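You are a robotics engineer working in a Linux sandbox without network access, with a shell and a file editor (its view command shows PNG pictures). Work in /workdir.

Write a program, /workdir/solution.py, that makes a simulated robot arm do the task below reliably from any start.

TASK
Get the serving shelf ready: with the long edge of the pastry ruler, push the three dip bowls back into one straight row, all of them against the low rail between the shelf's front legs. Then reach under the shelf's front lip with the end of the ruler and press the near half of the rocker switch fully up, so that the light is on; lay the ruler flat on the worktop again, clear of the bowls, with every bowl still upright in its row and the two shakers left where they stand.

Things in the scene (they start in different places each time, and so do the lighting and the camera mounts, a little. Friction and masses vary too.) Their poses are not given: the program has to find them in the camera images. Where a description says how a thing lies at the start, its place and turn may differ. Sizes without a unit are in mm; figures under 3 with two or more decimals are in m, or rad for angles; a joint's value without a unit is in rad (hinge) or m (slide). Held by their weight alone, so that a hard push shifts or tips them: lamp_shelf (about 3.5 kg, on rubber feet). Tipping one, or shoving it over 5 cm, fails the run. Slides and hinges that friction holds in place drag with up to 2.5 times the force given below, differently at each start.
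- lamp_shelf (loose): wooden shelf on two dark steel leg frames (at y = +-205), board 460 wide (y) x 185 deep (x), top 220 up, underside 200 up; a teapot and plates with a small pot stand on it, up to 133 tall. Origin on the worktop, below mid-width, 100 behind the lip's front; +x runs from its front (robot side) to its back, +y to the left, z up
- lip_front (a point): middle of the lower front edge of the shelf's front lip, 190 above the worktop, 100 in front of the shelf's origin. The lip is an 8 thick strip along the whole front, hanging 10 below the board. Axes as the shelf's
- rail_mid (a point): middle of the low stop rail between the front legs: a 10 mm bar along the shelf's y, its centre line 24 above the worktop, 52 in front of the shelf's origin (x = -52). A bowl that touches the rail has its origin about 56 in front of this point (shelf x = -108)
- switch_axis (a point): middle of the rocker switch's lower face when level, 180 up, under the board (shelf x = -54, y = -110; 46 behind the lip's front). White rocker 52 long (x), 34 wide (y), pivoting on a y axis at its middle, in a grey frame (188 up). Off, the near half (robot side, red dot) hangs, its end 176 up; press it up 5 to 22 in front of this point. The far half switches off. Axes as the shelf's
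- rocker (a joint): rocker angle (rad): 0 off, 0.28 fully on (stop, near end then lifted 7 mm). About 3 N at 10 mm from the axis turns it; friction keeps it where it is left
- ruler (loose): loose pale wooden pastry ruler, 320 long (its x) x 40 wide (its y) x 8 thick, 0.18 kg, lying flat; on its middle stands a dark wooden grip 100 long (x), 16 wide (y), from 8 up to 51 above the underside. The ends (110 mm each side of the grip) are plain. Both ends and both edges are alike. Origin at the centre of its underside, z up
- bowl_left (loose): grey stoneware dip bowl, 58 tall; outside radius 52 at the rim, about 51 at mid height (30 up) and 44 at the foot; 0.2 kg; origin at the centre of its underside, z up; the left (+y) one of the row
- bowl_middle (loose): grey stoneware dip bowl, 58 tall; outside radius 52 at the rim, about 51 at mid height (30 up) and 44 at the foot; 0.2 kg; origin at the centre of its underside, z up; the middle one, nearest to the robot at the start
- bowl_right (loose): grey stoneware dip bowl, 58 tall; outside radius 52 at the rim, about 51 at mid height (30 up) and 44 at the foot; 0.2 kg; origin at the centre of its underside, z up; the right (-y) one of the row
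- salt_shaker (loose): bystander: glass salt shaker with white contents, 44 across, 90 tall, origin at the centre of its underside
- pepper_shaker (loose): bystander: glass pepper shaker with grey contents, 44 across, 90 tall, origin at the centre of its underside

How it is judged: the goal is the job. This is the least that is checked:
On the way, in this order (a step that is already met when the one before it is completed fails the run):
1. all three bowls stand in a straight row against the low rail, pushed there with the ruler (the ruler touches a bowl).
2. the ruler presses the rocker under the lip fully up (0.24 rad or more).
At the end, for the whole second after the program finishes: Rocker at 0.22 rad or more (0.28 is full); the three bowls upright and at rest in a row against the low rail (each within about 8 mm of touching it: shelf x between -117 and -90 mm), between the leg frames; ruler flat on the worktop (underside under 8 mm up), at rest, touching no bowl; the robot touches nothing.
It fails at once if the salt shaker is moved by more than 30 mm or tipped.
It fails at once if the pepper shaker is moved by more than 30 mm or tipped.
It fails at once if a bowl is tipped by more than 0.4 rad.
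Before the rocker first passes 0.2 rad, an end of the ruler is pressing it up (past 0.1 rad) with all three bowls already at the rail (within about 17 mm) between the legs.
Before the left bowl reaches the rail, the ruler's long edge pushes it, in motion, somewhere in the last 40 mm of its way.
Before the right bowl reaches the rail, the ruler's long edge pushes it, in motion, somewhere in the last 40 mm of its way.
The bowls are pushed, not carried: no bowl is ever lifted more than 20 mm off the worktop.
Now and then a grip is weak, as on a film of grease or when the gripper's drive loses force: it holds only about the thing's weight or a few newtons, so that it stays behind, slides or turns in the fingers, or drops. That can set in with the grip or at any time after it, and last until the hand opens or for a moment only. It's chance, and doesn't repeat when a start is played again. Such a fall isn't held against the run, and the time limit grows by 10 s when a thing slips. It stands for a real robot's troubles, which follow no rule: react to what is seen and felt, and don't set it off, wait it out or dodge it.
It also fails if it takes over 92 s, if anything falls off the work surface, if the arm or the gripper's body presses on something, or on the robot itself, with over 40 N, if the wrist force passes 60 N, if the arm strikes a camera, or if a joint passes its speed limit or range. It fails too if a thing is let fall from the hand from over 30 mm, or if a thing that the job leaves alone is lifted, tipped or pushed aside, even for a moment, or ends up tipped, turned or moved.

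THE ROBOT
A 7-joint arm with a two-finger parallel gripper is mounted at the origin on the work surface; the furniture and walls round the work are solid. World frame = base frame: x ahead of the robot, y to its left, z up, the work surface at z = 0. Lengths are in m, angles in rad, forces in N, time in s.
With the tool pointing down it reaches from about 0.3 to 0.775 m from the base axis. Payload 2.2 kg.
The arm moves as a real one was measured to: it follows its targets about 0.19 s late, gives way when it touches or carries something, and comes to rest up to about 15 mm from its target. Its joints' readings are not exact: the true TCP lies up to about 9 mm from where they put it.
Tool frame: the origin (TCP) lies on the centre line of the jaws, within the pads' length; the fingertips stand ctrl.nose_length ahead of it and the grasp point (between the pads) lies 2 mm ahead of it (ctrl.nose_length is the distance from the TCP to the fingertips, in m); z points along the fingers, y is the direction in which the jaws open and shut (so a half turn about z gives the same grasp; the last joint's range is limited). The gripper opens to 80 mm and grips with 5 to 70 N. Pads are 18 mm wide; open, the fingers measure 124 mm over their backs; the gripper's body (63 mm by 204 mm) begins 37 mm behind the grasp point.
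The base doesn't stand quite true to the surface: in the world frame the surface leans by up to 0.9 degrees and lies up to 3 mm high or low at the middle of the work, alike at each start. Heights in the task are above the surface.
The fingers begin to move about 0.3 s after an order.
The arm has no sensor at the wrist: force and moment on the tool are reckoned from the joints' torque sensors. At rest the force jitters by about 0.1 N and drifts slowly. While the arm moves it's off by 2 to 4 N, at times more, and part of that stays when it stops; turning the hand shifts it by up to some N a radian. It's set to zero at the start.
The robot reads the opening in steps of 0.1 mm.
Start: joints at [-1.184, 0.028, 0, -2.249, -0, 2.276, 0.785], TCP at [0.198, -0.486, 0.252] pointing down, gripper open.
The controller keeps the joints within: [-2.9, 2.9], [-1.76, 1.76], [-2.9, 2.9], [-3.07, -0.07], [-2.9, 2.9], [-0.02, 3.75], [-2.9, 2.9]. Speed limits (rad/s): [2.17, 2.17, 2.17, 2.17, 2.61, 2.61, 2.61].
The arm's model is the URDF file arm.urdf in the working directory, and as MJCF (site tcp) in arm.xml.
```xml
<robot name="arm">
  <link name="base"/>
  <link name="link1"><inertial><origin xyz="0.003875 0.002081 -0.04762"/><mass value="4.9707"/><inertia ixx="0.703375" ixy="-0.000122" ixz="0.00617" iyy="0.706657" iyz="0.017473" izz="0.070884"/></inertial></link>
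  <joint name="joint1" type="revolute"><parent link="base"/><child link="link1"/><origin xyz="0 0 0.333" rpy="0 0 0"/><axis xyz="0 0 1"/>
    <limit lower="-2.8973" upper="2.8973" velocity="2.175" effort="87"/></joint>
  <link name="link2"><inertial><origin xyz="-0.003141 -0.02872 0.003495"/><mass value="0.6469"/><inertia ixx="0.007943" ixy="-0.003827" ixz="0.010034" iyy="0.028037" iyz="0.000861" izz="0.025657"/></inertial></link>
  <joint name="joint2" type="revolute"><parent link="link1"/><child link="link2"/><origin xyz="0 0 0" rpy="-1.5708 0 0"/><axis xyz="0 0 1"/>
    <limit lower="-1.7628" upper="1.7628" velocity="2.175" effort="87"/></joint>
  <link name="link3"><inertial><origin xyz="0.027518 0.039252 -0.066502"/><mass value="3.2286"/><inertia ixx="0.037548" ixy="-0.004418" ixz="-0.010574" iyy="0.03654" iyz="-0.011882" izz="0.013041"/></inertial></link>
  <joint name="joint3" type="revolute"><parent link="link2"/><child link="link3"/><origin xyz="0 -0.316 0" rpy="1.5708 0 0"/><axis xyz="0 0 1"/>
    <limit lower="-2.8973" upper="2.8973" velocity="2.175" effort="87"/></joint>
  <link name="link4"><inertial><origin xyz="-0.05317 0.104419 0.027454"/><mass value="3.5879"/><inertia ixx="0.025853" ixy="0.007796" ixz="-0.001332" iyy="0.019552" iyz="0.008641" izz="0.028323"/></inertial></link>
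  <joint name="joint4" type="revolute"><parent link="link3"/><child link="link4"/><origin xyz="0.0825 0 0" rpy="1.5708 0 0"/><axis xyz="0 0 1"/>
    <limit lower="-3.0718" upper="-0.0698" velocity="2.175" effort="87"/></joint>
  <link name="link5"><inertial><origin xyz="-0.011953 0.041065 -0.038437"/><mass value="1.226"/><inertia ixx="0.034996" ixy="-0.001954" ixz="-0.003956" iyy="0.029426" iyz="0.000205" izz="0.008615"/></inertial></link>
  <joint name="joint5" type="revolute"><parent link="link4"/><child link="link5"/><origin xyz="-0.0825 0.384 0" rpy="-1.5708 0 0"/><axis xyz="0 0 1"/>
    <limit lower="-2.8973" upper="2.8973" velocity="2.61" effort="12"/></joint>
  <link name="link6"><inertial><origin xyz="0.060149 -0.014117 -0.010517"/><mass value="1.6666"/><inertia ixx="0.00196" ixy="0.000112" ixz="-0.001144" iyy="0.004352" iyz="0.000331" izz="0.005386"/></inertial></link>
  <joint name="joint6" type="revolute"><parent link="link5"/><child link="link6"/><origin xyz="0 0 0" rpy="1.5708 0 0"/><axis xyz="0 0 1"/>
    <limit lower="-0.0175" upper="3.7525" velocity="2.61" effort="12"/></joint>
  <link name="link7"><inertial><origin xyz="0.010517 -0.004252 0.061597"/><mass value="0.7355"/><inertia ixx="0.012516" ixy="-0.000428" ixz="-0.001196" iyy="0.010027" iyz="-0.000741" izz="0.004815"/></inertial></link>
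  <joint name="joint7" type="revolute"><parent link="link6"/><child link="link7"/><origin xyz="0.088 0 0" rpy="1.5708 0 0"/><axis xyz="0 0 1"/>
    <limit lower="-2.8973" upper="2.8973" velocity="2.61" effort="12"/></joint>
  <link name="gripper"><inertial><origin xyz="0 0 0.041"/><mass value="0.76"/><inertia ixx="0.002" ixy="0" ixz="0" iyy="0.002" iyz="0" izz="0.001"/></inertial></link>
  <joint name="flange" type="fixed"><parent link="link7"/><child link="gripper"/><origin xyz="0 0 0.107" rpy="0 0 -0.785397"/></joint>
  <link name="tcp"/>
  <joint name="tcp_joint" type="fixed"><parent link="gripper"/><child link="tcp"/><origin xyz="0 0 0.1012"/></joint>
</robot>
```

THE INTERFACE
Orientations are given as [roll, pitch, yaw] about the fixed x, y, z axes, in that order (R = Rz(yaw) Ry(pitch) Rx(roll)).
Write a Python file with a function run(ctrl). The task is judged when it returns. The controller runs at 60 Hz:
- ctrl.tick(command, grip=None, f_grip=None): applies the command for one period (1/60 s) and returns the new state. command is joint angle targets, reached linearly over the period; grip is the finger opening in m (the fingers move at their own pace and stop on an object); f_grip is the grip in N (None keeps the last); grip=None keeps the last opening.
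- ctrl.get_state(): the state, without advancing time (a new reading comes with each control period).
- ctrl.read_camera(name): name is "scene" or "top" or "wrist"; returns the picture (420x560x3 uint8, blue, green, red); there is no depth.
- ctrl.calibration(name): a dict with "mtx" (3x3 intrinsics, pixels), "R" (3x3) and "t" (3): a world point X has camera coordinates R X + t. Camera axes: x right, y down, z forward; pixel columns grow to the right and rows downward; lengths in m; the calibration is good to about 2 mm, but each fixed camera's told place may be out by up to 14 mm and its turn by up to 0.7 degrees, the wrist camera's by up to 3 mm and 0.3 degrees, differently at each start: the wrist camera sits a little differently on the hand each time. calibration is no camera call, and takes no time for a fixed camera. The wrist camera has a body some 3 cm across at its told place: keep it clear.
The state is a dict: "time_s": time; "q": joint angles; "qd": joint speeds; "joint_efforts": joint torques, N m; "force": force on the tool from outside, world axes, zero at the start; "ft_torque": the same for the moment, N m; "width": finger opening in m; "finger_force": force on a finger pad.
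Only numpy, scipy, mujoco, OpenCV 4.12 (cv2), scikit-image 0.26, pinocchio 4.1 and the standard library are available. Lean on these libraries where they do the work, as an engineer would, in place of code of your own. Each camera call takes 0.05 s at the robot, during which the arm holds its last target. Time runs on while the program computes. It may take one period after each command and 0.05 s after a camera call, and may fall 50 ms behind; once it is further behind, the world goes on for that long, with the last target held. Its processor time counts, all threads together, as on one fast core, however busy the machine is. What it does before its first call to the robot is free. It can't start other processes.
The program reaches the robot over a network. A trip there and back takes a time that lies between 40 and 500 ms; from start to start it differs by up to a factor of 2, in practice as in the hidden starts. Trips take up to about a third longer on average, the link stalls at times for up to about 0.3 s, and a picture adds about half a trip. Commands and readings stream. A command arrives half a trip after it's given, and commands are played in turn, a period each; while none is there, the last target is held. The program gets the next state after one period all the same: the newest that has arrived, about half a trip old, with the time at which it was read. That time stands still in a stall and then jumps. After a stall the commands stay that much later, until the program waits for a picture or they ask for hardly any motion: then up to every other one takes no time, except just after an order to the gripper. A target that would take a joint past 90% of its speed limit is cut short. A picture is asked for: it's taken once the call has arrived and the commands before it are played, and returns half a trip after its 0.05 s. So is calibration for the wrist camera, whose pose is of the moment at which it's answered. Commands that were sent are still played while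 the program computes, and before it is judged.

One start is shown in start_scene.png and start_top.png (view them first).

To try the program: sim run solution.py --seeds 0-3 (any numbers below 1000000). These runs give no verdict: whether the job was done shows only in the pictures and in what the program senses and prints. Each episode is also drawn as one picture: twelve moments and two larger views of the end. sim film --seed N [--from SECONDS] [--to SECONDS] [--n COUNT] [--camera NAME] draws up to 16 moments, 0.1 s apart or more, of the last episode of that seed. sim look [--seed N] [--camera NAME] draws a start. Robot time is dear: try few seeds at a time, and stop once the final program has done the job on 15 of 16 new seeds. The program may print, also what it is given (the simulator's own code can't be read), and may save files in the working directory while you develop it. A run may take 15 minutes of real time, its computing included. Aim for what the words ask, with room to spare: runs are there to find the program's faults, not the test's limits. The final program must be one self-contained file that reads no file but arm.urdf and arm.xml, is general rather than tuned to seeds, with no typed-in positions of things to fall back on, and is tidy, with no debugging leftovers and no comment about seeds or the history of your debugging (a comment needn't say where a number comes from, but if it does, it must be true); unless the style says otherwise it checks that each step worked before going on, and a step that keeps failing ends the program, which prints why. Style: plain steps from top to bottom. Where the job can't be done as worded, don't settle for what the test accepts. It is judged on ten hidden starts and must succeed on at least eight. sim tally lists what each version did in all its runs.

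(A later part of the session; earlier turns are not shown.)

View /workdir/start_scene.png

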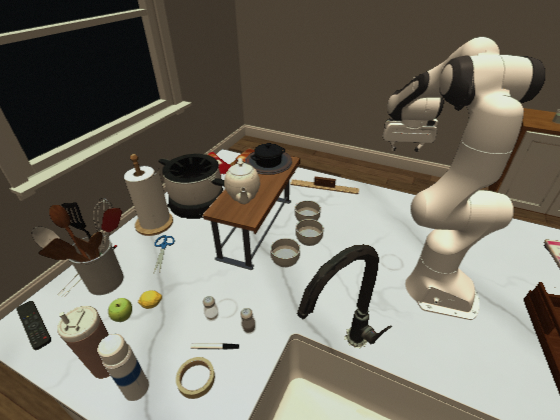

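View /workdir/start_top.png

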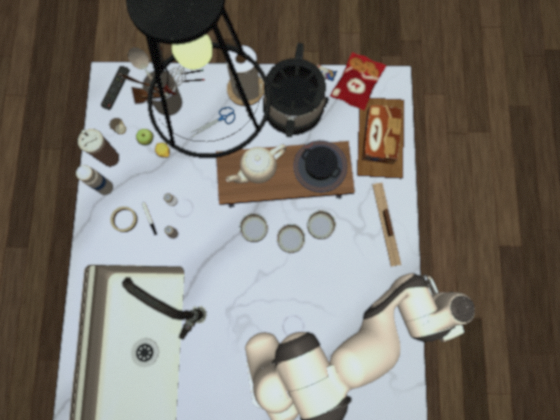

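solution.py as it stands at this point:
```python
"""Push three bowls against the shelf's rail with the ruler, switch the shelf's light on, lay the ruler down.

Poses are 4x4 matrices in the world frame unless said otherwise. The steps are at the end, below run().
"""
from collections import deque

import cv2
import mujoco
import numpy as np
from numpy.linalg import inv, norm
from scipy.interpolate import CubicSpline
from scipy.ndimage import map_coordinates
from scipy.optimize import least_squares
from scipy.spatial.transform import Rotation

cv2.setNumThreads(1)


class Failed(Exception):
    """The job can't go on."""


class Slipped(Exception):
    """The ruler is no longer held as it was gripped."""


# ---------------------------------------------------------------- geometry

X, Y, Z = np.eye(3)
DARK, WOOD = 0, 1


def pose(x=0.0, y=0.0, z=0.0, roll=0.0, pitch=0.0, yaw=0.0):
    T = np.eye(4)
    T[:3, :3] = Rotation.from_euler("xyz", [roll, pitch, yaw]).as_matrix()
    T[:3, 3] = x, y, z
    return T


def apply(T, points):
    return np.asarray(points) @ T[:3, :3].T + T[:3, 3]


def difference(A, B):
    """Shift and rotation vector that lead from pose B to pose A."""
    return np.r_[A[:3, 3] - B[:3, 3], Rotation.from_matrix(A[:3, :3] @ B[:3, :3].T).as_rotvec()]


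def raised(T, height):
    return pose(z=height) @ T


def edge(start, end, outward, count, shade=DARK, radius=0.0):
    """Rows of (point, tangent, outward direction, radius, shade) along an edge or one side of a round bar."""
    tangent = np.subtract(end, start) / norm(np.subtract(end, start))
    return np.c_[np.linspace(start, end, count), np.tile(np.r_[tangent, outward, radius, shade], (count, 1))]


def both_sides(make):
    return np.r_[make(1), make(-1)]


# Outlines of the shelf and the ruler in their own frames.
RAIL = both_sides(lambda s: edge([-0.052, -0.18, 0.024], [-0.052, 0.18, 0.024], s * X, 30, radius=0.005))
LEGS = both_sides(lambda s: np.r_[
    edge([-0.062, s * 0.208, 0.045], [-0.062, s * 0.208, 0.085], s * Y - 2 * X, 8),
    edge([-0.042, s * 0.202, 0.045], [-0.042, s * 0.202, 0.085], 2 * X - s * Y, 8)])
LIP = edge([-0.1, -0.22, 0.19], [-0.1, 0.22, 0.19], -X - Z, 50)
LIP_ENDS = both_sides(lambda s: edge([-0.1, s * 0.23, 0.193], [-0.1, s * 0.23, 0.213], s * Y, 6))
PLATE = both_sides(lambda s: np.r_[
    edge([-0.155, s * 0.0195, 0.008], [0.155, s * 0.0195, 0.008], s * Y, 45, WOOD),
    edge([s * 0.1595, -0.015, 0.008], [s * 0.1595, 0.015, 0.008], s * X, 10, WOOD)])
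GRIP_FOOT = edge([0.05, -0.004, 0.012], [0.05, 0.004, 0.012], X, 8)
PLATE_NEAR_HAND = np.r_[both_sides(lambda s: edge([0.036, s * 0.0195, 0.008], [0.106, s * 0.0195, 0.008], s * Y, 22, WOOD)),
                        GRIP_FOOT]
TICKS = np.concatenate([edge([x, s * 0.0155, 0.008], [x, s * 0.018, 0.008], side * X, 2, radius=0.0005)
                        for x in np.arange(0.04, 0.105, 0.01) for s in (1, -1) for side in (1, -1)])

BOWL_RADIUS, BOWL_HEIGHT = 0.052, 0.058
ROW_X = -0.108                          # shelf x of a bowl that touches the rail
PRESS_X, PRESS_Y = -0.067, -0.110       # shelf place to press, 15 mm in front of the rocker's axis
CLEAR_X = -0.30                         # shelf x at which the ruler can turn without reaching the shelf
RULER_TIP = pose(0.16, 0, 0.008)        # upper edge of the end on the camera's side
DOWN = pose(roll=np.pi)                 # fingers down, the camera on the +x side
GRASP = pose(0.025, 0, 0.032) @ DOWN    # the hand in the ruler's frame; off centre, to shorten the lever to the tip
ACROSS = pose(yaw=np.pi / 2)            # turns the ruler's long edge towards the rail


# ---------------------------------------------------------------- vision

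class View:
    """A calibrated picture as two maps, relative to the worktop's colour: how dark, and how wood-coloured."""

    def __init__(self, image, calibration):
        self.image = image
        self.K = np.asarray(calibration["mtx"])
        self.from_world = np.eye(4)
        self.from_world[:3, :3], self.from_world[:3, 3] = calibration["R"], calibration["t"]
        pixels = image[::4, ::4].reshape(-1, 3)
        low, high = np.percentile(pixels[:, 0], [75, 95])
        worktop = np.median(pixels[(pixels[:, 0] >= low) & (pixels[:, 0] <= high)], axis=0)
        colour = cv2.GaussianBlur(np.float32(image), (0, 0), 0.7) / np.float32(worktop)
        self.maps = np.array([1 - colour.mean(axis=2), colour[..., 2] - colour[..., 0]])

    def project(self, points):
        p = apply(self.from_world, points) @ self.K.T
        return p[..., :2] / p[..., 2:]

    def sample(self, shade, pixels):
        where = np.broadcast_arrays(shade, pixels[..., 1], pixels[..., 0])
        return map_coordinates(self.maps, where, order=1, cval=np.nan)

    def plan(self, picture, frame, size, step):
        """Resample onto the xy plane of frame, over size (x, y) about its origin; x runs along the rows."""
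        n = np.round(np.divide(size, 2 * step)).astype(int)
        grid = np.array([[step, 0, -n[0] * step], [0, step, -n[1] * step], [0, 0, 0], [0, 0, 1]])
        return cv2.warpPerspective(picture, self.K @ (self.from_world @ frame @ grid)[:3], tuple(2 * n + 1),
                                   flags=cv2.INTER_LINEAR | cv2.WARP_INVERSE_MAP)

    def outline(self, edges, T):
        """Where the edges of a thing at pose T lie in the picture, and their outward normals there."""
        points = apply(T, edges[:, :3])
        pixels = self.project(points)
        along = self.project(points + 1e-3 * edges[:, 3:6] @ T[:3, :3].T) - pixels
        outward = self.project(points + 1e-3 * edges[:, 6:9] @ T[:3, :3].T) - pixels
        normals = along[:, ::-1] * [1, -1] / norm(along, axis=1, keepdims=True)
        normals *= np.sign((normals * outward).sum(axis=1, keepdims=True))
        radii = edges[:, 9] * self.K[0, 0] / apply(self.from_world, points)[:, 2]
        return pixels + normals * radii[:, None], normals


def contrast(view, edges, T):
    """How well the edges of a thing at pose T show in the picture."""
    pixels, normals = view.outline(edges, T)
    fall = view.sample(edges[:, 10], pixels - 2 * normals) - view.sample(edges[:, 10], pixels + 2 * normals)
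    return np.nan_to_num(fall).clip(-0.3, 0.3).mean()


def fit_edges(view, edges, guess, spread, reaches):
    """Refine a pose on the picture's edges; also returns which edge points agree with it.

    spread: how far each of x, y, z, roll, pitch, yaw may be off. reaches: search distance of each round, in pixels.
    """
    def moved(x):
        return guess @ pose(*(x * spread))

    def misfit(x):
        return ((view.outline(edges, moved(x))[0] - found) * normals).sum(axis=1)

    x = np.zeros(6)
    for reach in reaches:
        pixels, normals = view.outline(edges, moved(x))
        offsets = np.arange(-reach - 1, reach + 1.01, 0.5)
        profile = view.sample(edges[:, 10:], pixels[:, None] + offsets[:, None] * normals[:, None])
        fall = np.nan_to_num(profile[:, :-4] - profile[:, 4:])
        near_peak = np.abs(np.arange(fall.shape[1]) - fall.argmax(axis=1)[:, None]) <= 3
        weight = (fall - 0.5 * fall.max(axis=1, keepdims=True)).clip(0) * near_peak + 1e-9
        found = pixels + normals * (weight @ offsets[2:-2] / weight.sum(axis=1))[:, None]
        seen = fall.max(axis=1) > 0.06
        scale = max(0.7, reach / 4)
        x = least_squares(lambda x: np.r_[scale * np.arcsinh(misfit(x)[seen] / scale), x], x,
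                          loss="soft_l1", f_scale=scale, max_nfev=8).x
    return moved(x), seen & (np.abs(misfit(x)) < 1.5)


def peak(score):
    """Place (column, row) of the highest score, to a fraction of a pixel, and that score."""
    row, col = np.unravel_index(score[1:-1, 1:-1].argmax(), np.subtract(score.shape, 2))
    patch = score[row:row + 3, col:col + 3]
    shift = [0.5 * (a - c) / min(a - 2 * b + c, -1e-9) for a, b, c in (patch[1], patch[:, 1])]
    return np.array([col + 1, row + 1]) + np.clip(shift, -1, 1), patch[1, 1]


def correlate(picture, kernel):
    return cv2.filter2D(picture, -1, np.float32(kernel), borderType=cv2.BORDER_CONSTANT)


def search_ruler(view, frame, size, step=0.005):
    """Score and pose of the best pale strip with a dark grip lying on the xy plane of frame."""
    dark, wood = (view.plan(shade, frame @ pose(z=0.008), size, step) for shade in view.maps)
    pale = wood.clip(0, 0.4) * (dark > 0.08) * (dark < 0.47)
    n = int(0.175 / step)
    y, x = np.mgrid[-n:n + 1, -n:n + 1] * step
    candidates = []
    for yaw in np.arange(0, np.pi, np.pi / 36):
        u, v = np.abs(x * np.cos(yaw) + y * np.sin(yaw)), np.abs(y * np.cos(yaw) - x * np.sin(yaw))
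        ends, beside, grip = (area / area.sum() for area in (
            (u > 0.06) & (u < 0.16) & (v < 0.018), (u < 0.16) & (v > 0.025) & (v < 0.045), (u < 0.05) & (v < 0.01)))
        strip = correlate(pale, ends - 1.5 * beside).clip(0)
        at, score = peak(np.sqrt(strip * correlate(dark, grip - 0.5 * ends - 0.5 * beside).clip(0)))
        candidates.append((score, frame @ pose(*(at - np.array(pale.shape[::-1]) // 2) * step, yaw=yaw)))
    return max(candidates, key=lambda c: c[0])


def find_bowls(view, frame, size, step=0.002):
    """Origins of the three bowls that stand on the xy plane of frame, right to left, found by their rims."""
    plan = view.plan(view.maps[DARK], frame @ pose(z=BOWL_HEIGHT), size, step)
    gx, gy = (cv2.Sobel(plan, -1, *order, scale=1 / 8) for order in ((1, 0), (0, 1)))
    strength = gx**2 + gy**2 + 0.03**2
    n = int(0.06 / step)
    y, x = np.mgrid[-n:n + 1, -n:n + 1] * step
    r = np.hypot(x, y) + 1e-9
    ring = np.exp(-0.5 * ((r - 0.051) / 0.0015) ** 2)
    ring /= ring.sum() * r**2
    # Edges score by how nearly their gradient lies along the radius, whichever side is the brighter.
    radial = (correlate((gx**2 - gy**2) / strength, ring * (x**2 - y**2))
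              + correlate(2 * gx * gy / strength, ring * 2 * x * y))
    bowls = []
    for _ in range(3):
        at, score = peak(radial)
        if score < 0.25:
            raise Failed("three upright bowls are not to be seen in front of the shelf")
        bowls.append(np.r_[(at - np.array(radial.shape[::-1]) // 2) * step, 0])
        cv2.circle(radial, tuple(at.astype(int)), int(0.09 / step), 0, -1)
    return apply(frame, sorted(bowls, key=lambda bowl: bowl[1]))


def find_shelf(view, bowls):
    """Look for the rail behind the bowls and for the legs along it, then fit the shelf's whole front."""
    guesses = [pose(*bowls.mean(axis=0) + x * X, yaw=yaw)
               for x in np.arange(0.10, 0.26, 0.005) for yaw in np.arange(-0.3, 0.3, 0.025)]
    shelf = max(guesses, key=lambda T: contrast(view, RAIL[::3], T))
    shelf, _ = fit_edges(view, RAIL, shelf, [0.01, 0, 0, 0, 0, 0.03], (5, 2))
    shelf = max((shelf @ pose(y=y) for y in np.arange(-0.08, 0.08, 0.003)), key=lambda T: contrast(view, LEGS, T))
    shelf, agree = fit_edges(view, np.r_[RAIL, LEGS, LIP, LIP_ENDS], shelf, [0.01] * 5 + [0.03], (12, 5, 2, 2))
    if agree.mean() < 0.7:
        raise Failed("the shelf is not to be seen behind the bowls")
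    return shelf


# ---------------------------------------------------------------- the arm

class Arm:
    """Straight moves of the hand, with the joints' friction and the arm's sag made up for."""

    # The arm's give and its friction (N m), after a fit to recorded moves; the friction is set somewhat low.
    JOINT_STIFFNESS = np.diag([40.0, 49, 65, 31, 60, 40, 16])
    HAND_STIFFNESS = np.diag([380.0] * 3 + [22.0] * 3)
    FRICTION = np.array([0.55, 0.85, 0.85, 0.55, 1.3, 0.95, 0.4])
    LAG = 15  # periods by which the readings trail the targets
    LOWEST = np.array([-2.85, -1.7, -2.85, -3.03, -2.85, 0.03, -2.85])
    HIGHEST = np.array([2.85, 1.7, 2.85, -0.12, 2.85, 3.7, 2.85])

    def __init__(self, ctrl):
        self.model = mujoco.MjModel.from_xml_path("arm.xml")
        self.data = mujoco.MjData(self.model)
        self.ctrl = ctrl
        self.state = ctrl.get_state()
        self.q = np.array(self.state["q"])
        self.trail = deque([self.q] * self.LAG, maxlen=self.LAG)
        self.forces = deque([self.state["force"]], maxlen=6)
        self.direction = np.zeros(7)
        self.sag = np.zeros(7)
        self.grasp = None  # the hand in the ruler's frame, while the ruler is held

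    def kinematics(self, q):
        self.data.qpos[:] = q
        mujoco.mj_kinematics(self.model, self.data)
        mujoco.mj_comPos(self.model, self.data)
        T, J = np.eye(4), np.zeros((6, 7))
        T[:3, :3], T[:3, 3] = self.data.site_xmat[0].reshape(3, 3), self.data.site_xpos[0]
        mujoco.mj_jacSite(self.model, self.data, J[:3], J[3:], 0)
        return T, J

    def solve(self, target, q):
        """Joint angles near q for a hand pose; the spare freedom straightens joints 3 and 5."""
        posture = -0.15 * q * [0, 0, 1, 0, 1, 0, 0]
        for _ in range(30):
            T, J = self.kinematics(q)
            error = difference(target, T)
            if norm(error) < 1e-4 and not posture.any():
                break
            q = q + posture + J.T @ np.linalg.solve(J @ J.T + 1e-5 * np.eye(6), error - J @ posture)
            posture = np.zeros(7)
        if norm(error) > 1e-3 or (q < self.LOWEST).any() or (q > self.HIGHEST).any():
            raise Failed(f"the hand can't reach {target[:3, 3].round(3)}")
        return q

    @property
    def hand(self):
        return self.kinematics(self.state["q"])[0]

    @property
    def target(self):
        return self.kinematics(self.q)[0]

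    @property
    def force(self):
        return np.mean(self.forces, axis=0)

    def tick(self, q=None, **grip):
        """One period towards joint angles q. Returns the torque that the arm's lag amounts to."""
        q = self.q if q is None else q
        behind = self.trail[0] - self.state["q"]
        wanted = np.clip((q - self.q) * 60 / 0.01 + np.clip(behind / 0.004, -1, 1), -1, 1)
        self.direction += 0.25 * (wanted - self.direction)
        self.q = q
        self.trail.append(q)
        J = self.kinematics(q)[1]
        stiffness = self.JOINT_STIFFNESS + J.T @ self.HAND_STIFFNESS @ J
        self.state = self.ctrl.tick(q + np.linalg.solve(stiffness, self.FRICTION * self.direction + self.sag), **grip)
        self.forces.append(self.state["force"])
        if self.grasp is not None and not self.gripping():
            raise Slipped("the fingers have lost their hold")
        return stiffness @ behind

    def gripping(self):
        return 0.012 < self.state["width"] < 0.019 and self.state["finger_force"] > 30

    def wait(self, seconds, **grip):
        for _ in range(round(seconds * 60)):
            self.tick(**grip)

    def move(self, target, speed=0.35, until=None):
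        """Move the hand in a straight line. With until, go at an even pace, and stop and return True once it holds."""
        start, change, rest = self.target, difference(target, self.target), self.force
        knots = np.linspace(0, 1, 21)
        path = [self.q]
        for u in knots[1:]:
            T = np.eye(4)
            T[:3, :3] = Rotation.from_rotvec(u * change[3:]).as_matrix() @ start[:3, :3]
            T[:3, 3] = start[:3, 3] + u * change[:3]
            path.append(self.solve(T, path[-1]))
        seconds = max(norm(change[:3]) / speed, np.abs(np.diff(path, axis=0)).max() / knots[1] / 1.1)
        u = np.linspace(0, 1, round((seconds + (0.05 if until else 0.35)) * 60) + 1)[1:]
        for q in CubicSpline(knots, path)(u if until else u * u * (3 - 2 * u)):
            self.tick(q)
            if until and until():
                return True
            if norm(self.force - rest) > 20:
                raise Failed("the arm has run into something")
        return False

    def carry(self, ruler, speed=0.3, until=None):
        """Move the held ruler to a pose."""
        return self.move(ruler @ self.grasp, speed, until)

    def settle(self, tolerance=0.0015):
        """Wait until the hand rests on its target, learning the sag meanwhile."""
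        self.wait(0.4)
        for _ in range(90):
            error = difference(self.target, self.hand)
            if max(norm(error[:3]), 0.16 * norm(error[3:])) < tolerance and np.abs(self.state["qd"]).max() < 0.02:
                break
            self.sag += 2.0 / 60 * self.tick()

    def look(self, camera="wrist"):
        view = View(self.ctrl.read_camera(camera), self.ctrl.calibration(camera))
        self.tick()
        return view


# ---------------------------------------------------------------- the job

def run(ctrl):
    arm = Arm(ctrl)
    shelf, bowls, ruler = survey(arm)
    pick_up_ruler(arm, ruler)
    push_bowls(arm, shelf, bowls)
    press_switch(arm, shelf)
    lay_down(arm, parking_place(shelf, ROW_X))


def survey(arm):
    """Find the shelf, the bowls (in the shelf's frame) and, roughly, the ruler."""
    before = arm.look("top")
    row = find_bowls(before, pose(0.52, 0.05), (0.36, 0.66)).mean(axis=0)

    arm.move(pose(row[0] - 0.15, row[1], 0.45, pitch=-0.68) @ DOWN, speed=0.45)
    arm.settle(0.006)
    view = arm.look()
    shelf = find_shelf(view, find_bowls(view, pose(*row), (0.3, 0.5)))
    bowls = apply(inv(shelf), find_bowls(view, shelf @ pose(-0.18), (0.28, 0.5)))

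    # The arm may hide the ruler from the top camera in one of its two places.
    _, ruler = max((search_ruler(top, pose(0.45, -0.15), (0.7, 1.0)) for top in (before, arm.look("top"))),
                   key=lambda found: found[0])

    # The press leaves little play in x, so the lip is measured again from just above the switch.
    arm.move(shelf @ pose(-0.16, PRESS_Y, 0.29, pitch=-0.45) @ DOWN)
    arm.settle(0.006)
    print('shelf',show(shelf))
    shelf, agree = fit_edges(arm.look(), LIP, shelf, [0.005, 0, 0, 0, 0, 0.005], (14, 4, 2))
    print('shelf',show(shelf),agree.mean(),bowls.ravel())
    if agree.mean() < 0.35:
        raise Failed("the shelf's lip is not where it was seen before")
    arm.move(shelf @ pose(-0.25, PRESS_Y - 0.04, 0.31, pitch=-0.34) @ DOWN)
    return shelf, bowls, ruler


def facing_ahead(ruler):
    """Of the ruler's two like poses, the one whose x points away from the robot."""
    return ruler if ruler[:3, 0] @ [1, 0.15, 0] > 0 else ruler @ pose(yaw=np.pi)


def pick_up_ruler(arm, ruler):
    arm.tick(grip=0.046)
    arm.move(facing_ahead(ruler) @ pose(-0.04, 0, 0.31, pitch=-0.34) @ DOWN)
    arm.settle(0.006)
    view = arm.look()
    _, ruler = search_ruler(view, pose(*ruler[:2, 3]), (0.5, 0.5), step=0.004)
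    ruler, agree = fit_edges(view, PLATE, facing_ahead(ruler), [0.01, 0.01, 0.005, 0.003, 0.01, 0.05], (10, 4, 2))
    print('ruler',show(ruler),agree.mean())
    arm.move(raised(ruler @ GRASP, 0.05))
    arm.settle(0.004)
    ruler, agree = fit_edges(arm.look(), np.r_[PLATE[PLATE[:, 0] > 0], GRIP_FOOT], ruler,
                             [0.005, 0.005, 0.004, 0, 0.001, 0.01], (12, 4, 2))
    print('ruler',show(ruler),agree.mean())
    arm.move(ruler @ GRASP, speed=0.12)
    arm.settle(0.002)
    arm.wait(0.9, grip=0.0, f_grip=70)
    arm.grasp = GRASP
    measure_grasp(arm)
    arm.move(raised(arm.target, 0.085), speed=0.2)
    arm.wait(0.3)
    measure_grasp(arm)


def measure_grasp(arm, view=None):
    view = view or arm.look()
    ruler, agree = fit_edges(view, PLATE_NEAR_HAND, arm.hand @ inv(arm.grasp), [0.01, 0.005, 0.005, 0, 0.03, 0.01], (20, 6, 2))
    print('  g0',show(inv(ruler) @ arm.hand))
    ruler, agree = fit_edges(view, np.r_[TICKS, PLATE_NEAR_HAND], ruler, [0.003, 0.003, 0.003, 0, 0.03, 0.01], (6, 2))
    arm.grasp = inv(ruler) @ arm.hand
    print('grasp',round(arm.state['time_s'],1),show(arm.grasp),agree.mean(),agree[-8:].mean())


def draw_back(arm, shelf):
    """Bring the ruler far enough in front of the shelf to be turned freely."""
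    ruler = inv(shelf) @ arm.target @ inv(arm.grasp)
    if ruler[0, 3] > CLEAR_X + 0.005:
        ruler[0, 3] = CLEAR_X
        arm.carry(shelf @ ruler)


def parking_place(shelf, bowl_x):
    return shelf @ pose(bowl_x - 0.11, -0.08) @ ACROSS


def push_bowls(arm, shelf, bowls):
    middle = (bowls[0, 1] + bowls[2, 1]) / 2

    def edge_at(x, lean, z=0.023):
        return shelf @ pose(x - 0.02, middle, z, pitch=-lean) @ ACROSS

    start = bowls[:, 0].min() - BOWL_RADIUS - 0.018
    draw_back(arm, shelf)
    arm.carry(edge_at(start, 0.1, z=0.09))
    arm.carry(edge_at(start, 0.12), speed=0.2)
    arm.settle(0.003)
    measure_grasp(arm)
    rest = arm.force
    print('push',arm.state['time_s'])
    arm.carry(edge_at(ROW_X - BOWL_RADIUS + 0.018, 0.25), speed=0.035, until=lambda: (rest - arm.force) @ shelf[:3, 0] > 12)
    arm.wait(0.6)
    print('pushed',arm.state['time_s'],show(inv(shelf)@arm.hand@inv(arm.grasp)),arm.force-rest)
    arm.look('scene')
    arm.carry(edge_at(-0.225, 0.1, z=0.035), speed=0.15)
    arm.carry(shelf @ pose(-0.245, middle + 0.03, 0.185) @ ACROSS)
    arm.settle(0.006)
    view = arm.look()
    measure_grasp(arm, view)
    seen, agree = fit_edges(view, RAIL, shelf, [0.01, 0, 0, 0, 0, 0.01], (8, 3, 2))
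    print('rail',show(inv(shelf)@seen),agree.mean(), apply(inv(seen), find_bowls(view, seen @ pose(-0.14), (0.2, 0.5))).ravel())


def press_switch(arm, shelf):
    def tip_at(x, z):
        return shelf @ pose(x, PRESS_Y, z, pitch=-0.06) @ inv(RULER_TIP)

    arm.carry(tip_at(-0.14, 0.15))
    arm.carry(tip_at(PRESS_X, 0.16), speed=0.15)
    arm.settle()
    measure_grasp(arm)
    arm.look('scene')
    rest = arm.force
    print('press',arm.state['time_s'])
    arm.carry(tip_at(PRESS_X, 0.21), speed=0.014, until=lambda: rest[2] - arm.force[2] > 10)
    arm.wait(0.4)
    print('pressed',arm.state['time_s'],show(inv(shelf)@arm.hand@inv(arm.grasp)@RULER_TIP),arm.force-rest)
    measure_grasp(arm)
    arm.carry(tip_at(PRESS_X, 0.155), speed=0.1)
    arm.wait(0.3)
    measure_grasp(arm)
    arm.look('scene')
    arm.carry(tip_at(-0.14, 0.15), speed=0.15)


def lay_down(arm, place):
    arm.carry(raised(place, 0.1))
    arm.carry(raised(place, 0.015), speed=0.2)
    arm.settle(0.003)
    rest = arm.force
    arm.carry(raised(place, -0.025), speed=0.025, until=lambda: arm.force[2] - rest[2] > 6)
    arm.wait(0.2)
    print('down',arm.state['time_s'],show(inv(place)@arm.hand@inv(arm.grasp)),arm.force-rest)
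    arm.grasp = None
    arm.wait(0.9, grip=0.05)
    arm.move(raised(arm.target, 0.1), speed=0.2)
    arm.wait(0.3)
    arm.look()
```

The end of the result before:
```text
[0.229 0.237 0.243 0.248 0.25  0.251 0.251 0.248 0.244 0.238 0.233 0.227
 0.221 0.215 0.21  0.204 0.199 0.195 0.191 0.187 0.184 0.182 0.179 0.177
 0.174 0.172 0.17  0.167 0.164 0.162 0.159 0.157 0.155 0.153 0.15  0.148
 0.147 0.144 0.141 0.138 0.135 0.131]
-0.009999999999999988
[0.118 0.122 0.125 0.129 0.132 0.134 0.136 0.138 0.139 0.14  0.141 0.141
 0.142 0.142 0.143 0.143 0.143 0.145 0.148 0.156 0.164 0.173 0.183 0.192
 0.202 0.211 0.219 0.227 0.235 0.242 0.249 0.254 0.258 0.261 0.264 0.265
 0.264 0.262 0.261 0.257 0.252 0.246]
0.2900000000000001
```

```bash
cd /workdir; cp solution.py v0.py; python3 - <<'E'
s=open('solution.py').read()
s=s[:s.index('# ---------------------------------------------------------------- the job')]
def rep(a,b):
    global s
    assert a in s,a
    s=s.replace(a,b)
rep("The steps are at the end, below run().","The job itself is the last section, from run() on.")
a=s.index('# Outlines of the shelf'); b=s.index('# ---------------------------------------------------------------- vision')
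s=s[:a]+'''# Outlines of the shelf and of the ruler (whose edges are rounded), each in its own frame.
RAIL = both_sides(lambda s: edge([-0.052, -0.18, 0.024], [-0.052, 0.18, 0.024], s * X, 30, radius=0.005))
LEGS = both_sides(lambda s: np.r_[
    edge([-0.062, s * 0.208, 0.045], [-0.062, s * 0.208, 0.085], s * Y - 2 * X, 8),
    edge([-0.042, s * 0.202, 0.045], [-0.042, s * 0.202, 0.085], 2 * X - s * Y, 8)])
LIP = edge([-0.1, -0.22, 0.19], [-0.1, 0.22, 0.19], -X - Z, 50)
LIP_ENDS = both_sides(lambda s: edge([-0.1, s * 0.23, 0.193], [-0.1, s * 0.23, 0.213], s * Y, 6))
SHELF_FRONT = np.r_[RAIL, LEGS, LIP, LIP_ENDS]
PLATE = both_sides(lambda s: np.r_[
    edge([-0.155, s * 0.0195, 0.008], [0.155, s * 0.0195, 0.008], s * Y, 45, WOOD),
    edge([s * 0.1595, -0.015, 0.008], [s * 0.1595, 0.015, 0.008], s * X, 10, WOOD)])
GRIP_FOOT = edge([0.05, -0.004, 0.012], [0.05, 0.004, 0.012], X, 8)
PLATE_NEAR_HAND = both_sides(lambda s: edge([0.02, s * 0.0195, 0.008], [0.085, s * 0.0195, 0.008], s * Y, 20, WOOD))
TICKS = np.concatenate([edge([x, s * 0.0155, 0.008], [x, s * 0.018, 0.008], side * X, 2, radius=0.0005)
                        for x in np.arange(0.03, 0.085, 0.01) for s in (1, -1) for side in (1, -1)])

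BOWL_RADIUS, BOWL_HEIGHT = 0.052, 0.058
ROW_X = -0.108                      # shelf x of a bowl that touches the rail
CLEAR_X = -0.30                     # shelf x at which the ruler can turn without reaching the shelf
SWITCH = pose(-0.054, -0.110, 0.180)
PRESS_X = SWITCH[0, 3] - 0.013
RULER_TIP = pose(0.16, 0, 0.008)    # upper edge of the end on the camera's side
ACROSS = pose(yaw=np.pi / 2)        # turns the ruler's long edge towards the rail
DOWN = pose(roll=np.pi)             # fingers down, the camera on the +x side
GRASP = pose(z=0.032) @ DOWN        # the hand in the ruler's frame; high enough for its body to clear the bowls


'''+s[b:]
rep("        self.image = image\n","")
rep('''def find_shelf(view, bowls):
    """Look for the rail behind the bowls and for the legs along it, then fit the shelf's whole front."""''','''def fit_rim(view, bowl):
    """Refine a bowl's origin on its light rim, which shows against the outer wall in front and the inner one behind."""
    angles = np.linspace(0, 2 * np.pi, 60, endpoint=False)
    out = np.c_[np.cos(angles), np.sin(angles), np.zeros(60)]
    facing = out @ (inv(view.from_world)[:3, 3] - bowl) - BOWL_RADIUS
    front = facing[:, None] > 0
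    rim = np.c_[np.where(front, 0.0525, 0.049) * out + 0.0575 * Z, np.cross(Z, out), np.where(front, -out, out),
                np.zeros(60), np.full(60, DARK)]
    return fit_edges(view, rim[np.abs(facing) > 0.03], pose(*bowl), [0.003, 0.003, 0, 0, 0, 0], (3, 2))[0][:3, 3]


def measure_bowls(view, shelf):
    """The bowls' origins in the shelf's frame, right to left."""
    return apply(inv(shelf), [fit_rim(view, bowl) for bowl in find_bowls(view, shelf @ pose(-0.17), (0.28, 0.5))])


def search_shelf(view, bowls):
    """Rough pose of the shelf: look for the rail behind the bowls, then for the legs along it."""''')
rep('''    shelf = max((shelf @ pose(y=y) for y in np.arange(-0.08, 0.08, 0.003)), key=lambda T: contrast(view, LEGS, T))
    shelf, agree = fit_edges(view, np.r_[RAIL, LEGS, LIP, LIP_ENDS], shelf, [0.01] * 5 + [0.03], (12, 5, 2, 2))
    if agree.mean() < 0.7:
        raise Failed("the shelf is not to be seen behind the bowls")
    return shelf
''','''    return max((shelf @ pose(y=y) for y in np.arange(-0.08, 0.08, 0.003)), key=lambda T: contrast(view, LEGS, T))


def rocker_angle(view, shelf, step=0.00025):
    """The angle at which the outline of the rocker's white side, cut off above by its frame, fits best."""
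    bright = -view.plan(view.maps[DARK], shelf @ SWITCH @ pose(y=-0.017, z=-0.004, roll=np.pi / 2), (0.1, 0.052), step)
    z, x = np.mgrid[-56:57, -120:121] * step

    def score(angle):
        cos, sin = np.cos(angle - 0.14), np.sin(angle - 0.14)
        along, up = x * cos - z * sin, z * cos + x * sin
        depth = np.minimum.reduce([0.025 - np.abs(along), up - 0.0005, 0.008 - up, 0.008 - z])
        band = depth * np.exp(-0.5 * (depth / 0.001) ** 2)
        inside, outside = band.clip(0), band.clip(None, 0)
        kernel = inside / inside.sum() - outside / outside.sum()
        return cv2.matchTemplate(bright, np.float32(kernel), cv2.TM_CCORR).max()

    return max(np.arange(-0.06, 0.36, 0.01), key=score)
''')
rep('''        self.grasp = None  # the hand in the ruler's frame, while the ruler is held
''','''        self.grasp = GRASP  # the hand in the held ruler's frame, as last seen
        self.watch = None   # a test of the hold on the ruler that must pass in every period
''')
rep('''        if self.grasp is not None and not self.gripping():
            raise Slipped("the fingers have lost their hold")
        return stiffness @ behind

    def gripping(self):
        return 0.012 < self.state["width"] < 0.019 and self.state["finger_force"] > 30
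''','''        if self.watch and not self.watch():
            self.watch = None
            raise Slipped("the grip has gone weak" if self.holding() else "the ruler has dropped")
        return stiffness @ behind

    def holding(self):
        return 0.010 < self.state["width"] < 0.03

    def holding_firmly(self):
        return self.holding() and self.state["finger_force"] > 35
''')
rep('''    @property
    def force(self):''','''    @property
    def time(self):
        return self.state["time_s"]

    @property
    def force(self):''')
s+='''# ---------------------------------------------------------------- the job

TIME_LIMIT = 92


def run(ctrl):
    try:
        do_job(Arm(ctrl))
    except Failed as reason:
        print("Stopped:", reason)


def do_job(arm):
    row = find_bowls(arm.look("top"), pose(0.52, 0.05), (0.36, 0.66)).mean(axis=0)
    lookout = pose(row[0] - 0.15, row[1], 0.45, pitch=-0.68) @ DOWN
    shelf_seen, bowls, ruler = survey(arm, lookout, row)
    lip_correction = measure_lip(arm, shelf_seen)
    shelf = shelf_seen @ lip_correction
    pressed = False

    for _ in range(4):
        ruler = pick_up_ruler(arm, shelf, ruler)
        try:
            draw_back(arm, shelf)
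            if not in_row(bowls):
                bowls = push_bowls(arm, shelf, bowls)
            if not pressed:
                press_switch(arm, shelf)
                pressed = True
        except Slipped as reason:
            print(f"{arm.time:.0f} s: {reason}")
        put_ruler_aside(arm, shelf, bowls)

        if pressed and arm.time > TIME_LIMIT - 12:
            print("The switch was felt to reach its stop; no time is left to look the result over.")
            return
        shelf_seen, bowls, ruler = survey(arm, lookout, row, shelf_seen)
        shelf = shelf_seen @ lip_correction
        pressed = pressed and switch_is_on(arm, shelf)
        if pressed and in_row(bowls) and lies_clear(inv(shelf) @ ruler, bowls):
            print(f"Done after {arm.time:.0f} s; the bowls stand at shelf x = {(1000 * bowls[:, 0]).round()} mm.")
            return
        if pressed and arm.time > TIME_LIMIT - 30:
            raise Failed("the light is on, but no time is left to put the bowls or the ruler right")
    raise Failed("the job is still not done after four tries")


def in_row(bowls, gap=0.006):
    return (bowls[:, 0] > ROW_X - gap).all() and (np.abs(bowls[:, 1]) < 0.2).all()


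def lies_clear(ruler, bowls):
    """Whether the ruler lies flat and apart from the bowls; all in the shelf's frame."""
    outside = (np.abs(apply(inv(ruler), bowls)[:, :2]) - [0.16, 0.02]).clip(0)
    return ruler[2, 3] < 0.02 and ruler[2, 2] > np.cos(0.1) and norm(outside, axis=1).min() > BOWL_RADIUS + 0.003


def survey(arm, lookout, row, shelf=None):
    """From high up, with the hand empty: find the shelf, the bowls (in the shelf's frame) and the ruler."""
    arm.tick(grip=0.08)
    arm.move(lookout, speed=0.45)
    arm.settle(0.006)
    view = arm.look()
    if shelf is None:
        shelf = search_shelf(view, find_bowls(view, pose(*row), (0.3, 0.5)))
    shelf, agree = fit_edges(view, SHELF_FRONT, shelf, [0.01] * 5 + [0.03], (12, 5, 2, 2))
    if agree.mean() < 0.55:
        raise Failed("the shelf is not to be seen behind the bowls")

    # The wrist camera sees the part of the worktop that the arm hides from the top camera.
    worktop = pose(0.43, -0.08, shelf[2, 3]), (0.54, 0.96)
    (near_score, near), (far_score, far) = search_ruler(view, *worktop), search_ruler(arm.look("top"), *worktop)
    if max(near_score, far_score) < 0.15:
        raise Failed("the ruler is not to be seen")
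    ruler = fit_lying_ruler(view, near)[0] if near_score > far_score else far
    return shelf, measure_bowls(view, shelf), ruler


def fit_lying_ruler(view, guess):
    """A dropped ruler may lie with an end on a bowl, so its height and pitch are left free."""
    return fit_edges(view, PLATE, guess, [0.02, 0.01, 0.02, 0, 0.08, 0.05], (20, 10, 4, 2))


def measure_lip(arm, shelf):
    """The press leaves little play in x: measure the lip from just above the switch. Returns the correction."""
    arm.move(shelf @ pose(-0.16, SWITCH[1, 3], 0.29, pitch=-0.45) @ DOWN)
    arm.settle(0.006)
    measured, agree = fit_edges(arm.look(), LIP, shelf, [0.005, 0, 0, 0, 0, 0.005], (16, 4, 2))
    if agree.mean() < 0.35:
        raise Failed("the shelf's lip is not where it was seen before")
    arm.move(shelf @ pose(-0.25, -0.15, 0.31, pitch=-0.34) @ DOWN)
    return inv(shelf) @ measured


def pick_up_ruler(arm, shelf, ruler):
    for _ in range(4):
        ruler = locate_ruler(arm, shelf, ruler)
        arm.move(ruler @ GRASP, speed=0.12)
        arm.settle(0.003)
        arm.wait(0.8, grip=0.0, f_grip=70)
        arm.grasp, arm.watch = GRASP, arm.holding_firmly
        try:
            check_grasp(arm, arm.look(), shift=0.012)
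            arm.move(raised(arm.target, 0.085), speed=0.2)
            check_grasp(arm, arm.look())
            return ruler
        except Slipped as reason:
            print(f"{arm.time:.0f} s: {reason}")
            set_down(arm, ruler)
    raise Failed("the ruler won't stay in the fingers")


def locate_ruler(arm, shelf, ruler):
    """Close in on the ruler in two looks, and end with the open fingers just above its grip."""
    def facing_ahead(T):
        return T if T[:3, 0] @ shelf[:3, :3] @ [1, 0.35, 0] > 0 else T @ pose(yaw=np.pi)

    def level(T):
        return pose(*T[:3, 3], yaw=np.arctan2(T[1, 0], T[0, 0]))

    arm.tick(grip=0.036)
    arm.move(facing_ahead(level(ruler)) @ pose(-0.04, 0, 0.31, pitch=-0.34) @ DOWN)
    arm.settle(0.008)
    view = arm.look()
    _, ruler = search_ruler(view, pose(*ruler[:2, 3], shelf[2, 3]), (0.5, 0.5), step=0.004)
    ruler, agree = fit_lying_ruler(view, ruler)
    if agree.mean() < 0.55:
        raise Failed("the ruler is not to be seen lying grip up")
    ruler = facing_ahead(level(ruler) if ruler[2, 2] > np.cos(0.07) else ruler)

    arm.move(ruler @ pose(z=0.055) @ GRASP)
    arm.settle(0.005)
    ruler, agree = fit_edges(arm.look(), np.r_[PLATE_NEAR_HAND, PLATE_NEAR_HAND, GRIP_FOOT], ruler,
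                             [0.005, 0.005, 0.005, 0, 0, 0.005], (20, 6, 2))
    if agree.mean() < 0.55:
        raise Failed("the ruler is not under the fingers")
    return ruler


def measure_grasp(arm, view):
    """The hand's pose in the held ruler's frame, from the ruler's edges, grip and scale; None if they aren't seen."""
    hand = arm.hand
    outline = np.r_[PLATE_NEAR_HAND, GRIP_FOOT]
    for turn in (0, -0.15, 0.15, -0.3, 0.3):
        guess = hand @ pose(pitch=turn) @ inv(arm.grasp)
        ruler, _ = fit_edges(view, outline, guess, [0.01, 0.005, 0.005, 0, 0.03, 0.01], (20, 6, 2))
        ruler, agree = fit_edges(view, np.r_[outline, TICKS], ruler, [0.003, 0.003, 0.003, 0, 0.03, 0.01], (6, 2))
        if agree.mean() > 0.65:
            return inv(ruler) @ hand
    return None


def check_grasp(arm, view, shift=0.003, turn=0.05):
    """Bring the ruler's pose in the hand up to date, and raise Slipped if it has moved by more than shift or turn."""
    grasp = measure_grasp(arm, view)
    if grasp is None:
        raise Slipped("the ruler is out of place in the hand")
    change, arm.grasp = difference(grasp, arm.grasp), grasp
    if norm(change[:3]) > shift or norm(change[3:]) > turn:
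        raise Slipped("the ruler has moved in the fingers")


def draw_back(arm, shelf):
    """Bring the ruler far enough in front of the shelf, and above the bowls, to be turned freely."""
    x, _, z = (inv(shelf) @ arm.target @ inv(arm.grasp))[:3, 3]
    if x > CLEAR_X + 0.005:
        arm.move(pose(*shelf[:3, :3] @ [CLEAR_X - x, 0, min(0.14 - z, 0)]) @ arm.target, speed=0.3)


def push_bowls(arm, shelf, bowls):
    """Push the bowls to the rail, and look that they are there. Returns where they stand."""
    for _ in range(3):
        middle = (bowls[0, 1] + bowls[2, 1]) / 2
        if bowls[2, 1] - bowls[0, 1] > 0.3:
            raise Failed("the bowls stand too far apart for the ruler")

        def edge_at(x, z=0.022):
            # The fingers are wider than the ruler: lean back, as far as the arm can, to keep them off the bowls.
            place = shelf @ pose(x - 0.02, middle, z)
            return place @ pose(pitch=-np.clip(4 * (norm(place[:2, 3]) - 0.315), 0, 0.32)) @ ACROSS

        start = bowls[:, 0].min() - BOWL_RADIUS - 0.016
        arm.carry(edge_at(start, z=0.09))
        arm.carry(edge_at(start), speed=0.2)
        arm.settle(0.004)
        check_grasp(arm, arm.look())

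        # The arm gives way like a spring, so aiming past the rail presses the bowls home with a few newtons.
        rest = arm.force
        arm.carry(edge_at(ROW_X - BOWL_RADIUS + 0.019), speed=0.04,
                  until=lambda: (rest - arm.force) @ shelf[:3, 0] > 11)
        arm.wait(0.5)
        arm.carry(edge_at(-0.23, z=0.03), speed=0.15)

        arm.carry(shelf @ pose(-0.25, middle + 0.06, 0.205, pitch=-0.12) @ ACROSS)
        arm.wait(0.6)
        view = arm.look()
        check_grasp(arm, view)
        bowls = measure_bowls(view, fit_edges(view, RAIL, shelf, [0.01, 0, 0, 0, 0, 0.003], (8, 3, 2))[0])
        if in_row(bowls):
            return bowls
        print(f"{arm.time:.0f} s: the bowls stand at shelf x = {(1000 * bowls[:, 0]).round()} mm, not yet at the rail")
    raise Failed("the bowls don't reach the rail")


def press_switch(arm, shelf):
    """Press the rocker's near half up until the ruler's tip is felt to stand against the stop."""
    def tip_at(x, z):
        return shelf @ pose(x, SWITCH[1, 3], z, pitch=-0.09) @ inv(RULER_TIP)

    arm.carry(tip_at(-0.135, 0.155))
    check_grasp(arm, arm.look())
    arm.carry(tip_at(PRESS_X, 0.16), speed=0.15)
    arm.settle()
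    check_grasp(arm, arm.look())

    rest = arm.force
    arm.carry(tip_at(PRESS_X, 0.222), speed=0.02, until=lambda: rest[2] - arm.force[2] > 9)
    arm.wait(0.4)
    force = rest[2] - arm.force[2]
    check_grasp(arm, arm.look(), shift=0.006, turn=0.2)
    height = (inv(shelf) @ arm.hand @ inv(arm.grasp) @ RULER_TIP)[2, 3]
    print(f"{arm.time:.0f} s: pressed with {force:.1f} N, the tip {1000 * height:.1f} mm up")
    arm.carry(tip_at(PRESS_X, 0.155), speed=0.15)
    if force < 4:
        raise Slipped("the press has met too little resistance")


def put_ruler_aside(arm, shelf, bowls):
    """Lay the ruler on the free worktop in front of the bowls."""
    place = shelf @ pose(bowls[:, 0].min() - 0.12, -0.06) @ ACROSS
    arm.watch = arm.holding
    try:
        draw_back(arm, shelf)
        arm.carry(raised(place, 0.085))
    except Slipped as reason:
        print(f"{arm.time:.0f} s: {reason}")
    set_down(arm, place)


def set_down(arm, place):
    """Lower the ruler, if it is still held, until the worktop bears it; let go and lift the hand."""
    arm.watch = None
    if arm.holding():
        grasp = measure_grasp(arm, arm.look())
        arm.grasp = arm.grasp if grasp is None else grasp
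        arm.carry(raised(place, 0.012), speed=0.15)
        arm.wait(0.4)
        rest = arm.force
        arm.carry(raised(place, -0.025), speed=0.03, until=lambda: arm.force[2] - rest[2] > 5)
        arm.wait(0.2)
    arm.wait(0.8, grip=0.04)
    arm.move(raised(arm.target, 0.07), speed=0.25)


def switch_is_on(arm, shelf):
    """Look at the rocker from the front right, with the camera held lower than the lip."""
    beside = shelf @ pose(-0.26, -0.25, 0.28, yaw=-0.8) @ DOWN
    low = shelf @ SWITCH @ pose(z=-0.02, yaw=1.0) @ pose(-0.21, pitch=-0.95) @ pose(yaw=np.pi) @ DOWN
    arm.move(beside, speed=0.45)
    arm.move(low)
    arm.settle(0.008)
    angle = rocker_angle(arm.look(), shelf)
    print(f"{arm.time:.0f} s: the rocker stands at {angle:.2f} rad")
    arm.move(beside)
    return angle > 0.235
'''
open('solution.py','w').write(s)
E
cat >> hook.py <<'E'
VERB=0
_mg=measure_grasp
def measure_grasp(arm,view):
    g=_mg(arm,view); print('   grasp %.1f'%arm.time,None if g is None else (show(g)*1000).round(1)[[0,1,2,4,5]], None if g is None else (show(inv(SH[0])@arm.hand@inv(g)@RULER_TIP)*1000).round(1)); return g
SH=[None]
_ml=measure_lip
def measure_lip(arm,shelf):
    c=_ml(arm,shelf); SH[0]=shelf@c; print('   lip',show(c)); return c
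_sv=survey
def survey(*a):
    r=_sv(*a); print('   survey %.1f'%a[0].time,show(r[0]),(r[1][:,:2].ravel()*1000).round(1),show(r[2])); return r
_pb=push_bowls
def push_bowls(*a):
    r=_pb(*a); print('   row %.1f'%a[0].time,(r[:,:2].ravel()*1000).round(1)); return r
_lr=locate_ruler
def locate_ruler(*a):
    r=_lr(*a); print('   ruler %.1f'%a[0].time,show(r)); return r
E
cat > touch.py <<'E'
_ps=press_switch
def press_switch(arm,shelf):
    t=lambda x,z: shelf @ pose(x, SWITCH[1, 3], z, pitch=-0.09) @ inv(RULER_TIP)
    arm.carry(t(-.135,.208)); arm.carry(t(-.115,.208),.1); arm.settle(); r=arm.force
    arm.carry(t(-.089,.208),.015,until=lambda:False); arm.wait(.5); print('TOUCH',arm.force-r); measure_grasp(arm,arm.look())
    arm.carry(t(-.135,.208),.1); _ps(arm,shelf)
E
cat solution.py hook.py touch.py > x.py; sim run x.py --seeds 2-4
```

```text
seed 2: ran (58.08 s, 0.95 s of it while the program computed)
  peaks (forces smoothed over 0.04 s; joint_speed as a share of its limit): {'wrist_N': 9.88, 'joint_speed': 0.54}
  printed:
    key 56675
       survey 3.8 [ 0.7277  0.0436  0.0083 -0.0179  0.0001 -0.0965] [-160.8 -114.5 -210.     4.6 -154.7  125.6] [ 0.6011 -0.3634  0.0083  0.      0.      2.2689]
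       lip [-0.0034  0.      0.     -0.      0.      0.0027]
       ruler 10.9 [ 0.5791 -0.3717  0.0107  0.      0.     -0.8335]
       grasp 13.7 [-1.5  2.5 35.1 20.3 -0.2] [  11.7 -537.7    2.6   14.8   -5.9 -741.9]
       grasp 14.7 [-1.6  2.4 35.7 22.9  0.1] [  17.7 -542.3   89.3   17.5  -18.1 -742.1]
       grasp 19.5 [-1.5  2.5 35.2 24.4 -0.9] [-300.8  166.3   29.1 -319.3    1.8 1578.2]
       grasp 26.5 [-1.5  2.5 35.2 25.  -0.7] [-252.2  226.9  212.4 -119.4    0.2 1575.3]
       row 26.5 [-110.7 -109.6 -110.3   12.7 -111.1  127.5]
    TOUCH [-8.7055  2.0941  1.0261]
       grasp 32.5 [-1.4  2.6 35.3 32.3 -1.5] [-101.2 -111.4  206.4   -1.5  -88.1   -1.9]
       grasp 34.2 [-1.6  2.5 34.2 25.6  0.1] [-135.5 -110.2  156.8    4.3  -90.9   -4.4]
       grasp 36.7 [-1.5  2.4 35.4 26.6  0. ] [ -67.1 -110.7  158.3    0.8  -90.2   -3. ]
       grasp 40.5 [ -0.3   2.1  35.6 -94.3   0.3] [ -79.5 -112.9  181.1   -5.3   65.5   -2.3]
    41 s: pressed with 7.8 N, the tip 181.1 mm up
       grasp 44.3 [ -0.2   2.   35.5 -64.3   0.1] [-231.2   97.5   99.9   -1.9  -29.  1560.7]
       survey 51.5 [ 0.7258  0.0435  0.0051 -0.0217  0.0035 -0.1001] [-109.6 -116.4 -109.     8.  -109.7  124.4] [ 0.4839 -0.0006  0.0103  0.     -0.0501  1.4842]
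    55 s: the rocker stands at 0.27 rad
    Done after 57 s; the bowls stand at shelf x = [-110. -109. -110.] mm.
seed 3: ran (54.11 s, 0.95 s of it while the program computed)
  peaks (forces smoothed over 0.04 s; joint_speed as a share of its limit): {'wrist_N': 8.99, 'joint_speed': 0.57}
  printed:
    key 55558
       survey 3.7 [ 0.7254  0.0993  0.0099 -0.017   0.0035  0.0253] [-160.9 -117.5 -200.7   -6.4 -171.8  119. ] [ 0.3631 -0.2861  0.0099  0.      0.      2.3562]
       lip [-0.0026 -0.      0.     -0.      0.      0.0024]
       ruler 9.9 [ 0.3605 -0.2745  0.0115  0.      0.     -0.7816]
       grasp 12.1 [ 3.2  2.1 35.2 14.1  0. ] [-264.4 -480.7    0.1   10.3   -6.3 -810. ]
       grasp 13.1 [ 2.9  2.1 36.2 12.1 -0.1] [-260.6 -485.8   83.6   11.   -11.8 -810.8]
       grasp 16.9 [ 3.2  2.  35.2 15.6  0.1] [-291.7  160.2   28.9 -317.1   -2.4 1573.6]
       grasp 23.6 [ 3.1  2.  35.2 14.2 -0.1] [-249.2  219.5  211.7 -126.7    2.  1567.2]
       row 23.6 [-111.6 -113.  -109.6   -1.1 -110.4  122.8]
    TOUCH [-8.2412 -1.9043  1.8536]
       grasp 29.2 [ 3.2  2.1 35.2 19.   0.5] [-100.  -109.9  206.5   -1.5  -87.6    1.7]
       grasp 30.8 [ 3.   2.1 33.3 13.2 -0.1] [-136.3 -109.5  158.     1.5  -89.7   -2.7]
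       grasp 32.9 [ 3.2  2.1 35.2 13.9 -0.1] [ -66.1 -109.9  157.7    1.7  -90.9    0.1]
       grasp 36.8 [   4.8    1.9   35.4 -111.7    0.4] [ -78.5 -109.3  180.4   -0.1   70.5    1.4]
    37 s: pressed with 7.0 N, the tip 180.4 mm up
       grasp 40.5 [  4.8   1.6  35.1 -85.2   2.9] [-229.4  100.2   99.6   -2.8  -27.  1551. ]
       survey 47.7 [ 0.7236  0.0986  0.0063 -0.0177  0.008   0.0242] [-110.  -119.7 -109.6   -6.2 -108.8  120.8] [ 0.4901  0.0283  0.0106  0.     -0.0373  1.6048]
    51 s: the rocker stands at 0.25 rad
    Done after 53 s; the bowls stand at shelf x = [-110. -110. -109.] mm.
seed 4: ran (55.08 s, 0.73 s of it while the program computed)
  peaks (forces smoothed over 0.04 s; joint_speed as a share of its limit): {'wrist_N': 9.0, 'joint_speed': 0.52}
  printed:
    key 57009
       survey 3.6 [ 0.7777 -0.0057  0.009  -0.0158  0.001  -0.0919] [-160.9 -112.1 -198.3    2.7 -154.1  118. ] [ 0.5456 -0.3997  0.009   0.      0.      2.8798]
       lip [-0.0047  0.      0.     -0.      0.      0.0005]
       ruler 10.0 [ 0.5598 -0.4189  0.0094  0.      0.     -0.2021]
       grasp 12.4 [-0.1  2.1 35.3 -0.6 -1.4] [ -14.3 -451.4    0.1   12.5   -1.  -108.2]
       grasp 13.5 [-0.4  2.2 36.  -0.3 -1.7] [  -9.4 -455.2   86.3   11.1   -7.7 -108.1]
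       grasp 17.8 [-0.2  2.1 35.2  2.3 -1.6] [-288.8  160.6   28.7 -312.5    0.3 1567.2]
       grasp 24.4 [-0.2  2.1 35.2  0.1 -1.7] [-250.5  221.3  211.8 -120.6    4.9 1570.6]
       row 24.4 [-111.3 -102.9 -111.2    6.5 -111.   120.1]
    TOUCH [-7.7486 -2.0059  2.66  ]
       grasp 29.5 [-0.1  2.2 35.4  9.5 -1.6] [-100.8 -110.8  208.    -3.   -92.6    3. ]
       grasp 31.1 [-0.3  2.2 33.8  0.7 -1.7] [-137.5 -110.9  153.9   -0.5  -82.8   -2.7]
       grasp 33.4 [-0.1  2.2 35.4  1.2 -1.9] [ -66.  -110.3  157.9   -1.6  -91.7    2.6]
       grasp 37.3 [   0.9    1.9   35.3 -131.    -3.9] [ -77.6 -109.3  178.5   -0.2   77.     3.9]
    37 s: pressed with 6.8 N, the tip 178.5 mm up
       grasp 41.2 [   1.     1.6   35.3 -100.4   -4. ] [-229.6  101.   100.1   -2.   -30.8 1556.2]
       survey 48.6 [ 0.7756 -0.0061  0.0061 -0.0144  0.0035 -0.0918] [-110.8 -111.2 -109.8   -0.5 -109.2  116.9] [ 0.5356 -0.05    0.0131  0.     -0.0653  1.4893]
    52 s: the rocker stands at 0.26 rad
    Done after 54 s; the bowls stand at shelf x = [-111. -110. -109.] mm.
seed 2 drawn, picture: /workdir/pics/film_16_2.png
seed 3 drawn, picture: /workdir/pics/film_16_3.png
seed 4 drawn, picture: /workdir/pics/film_16_4.png
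3 run
```

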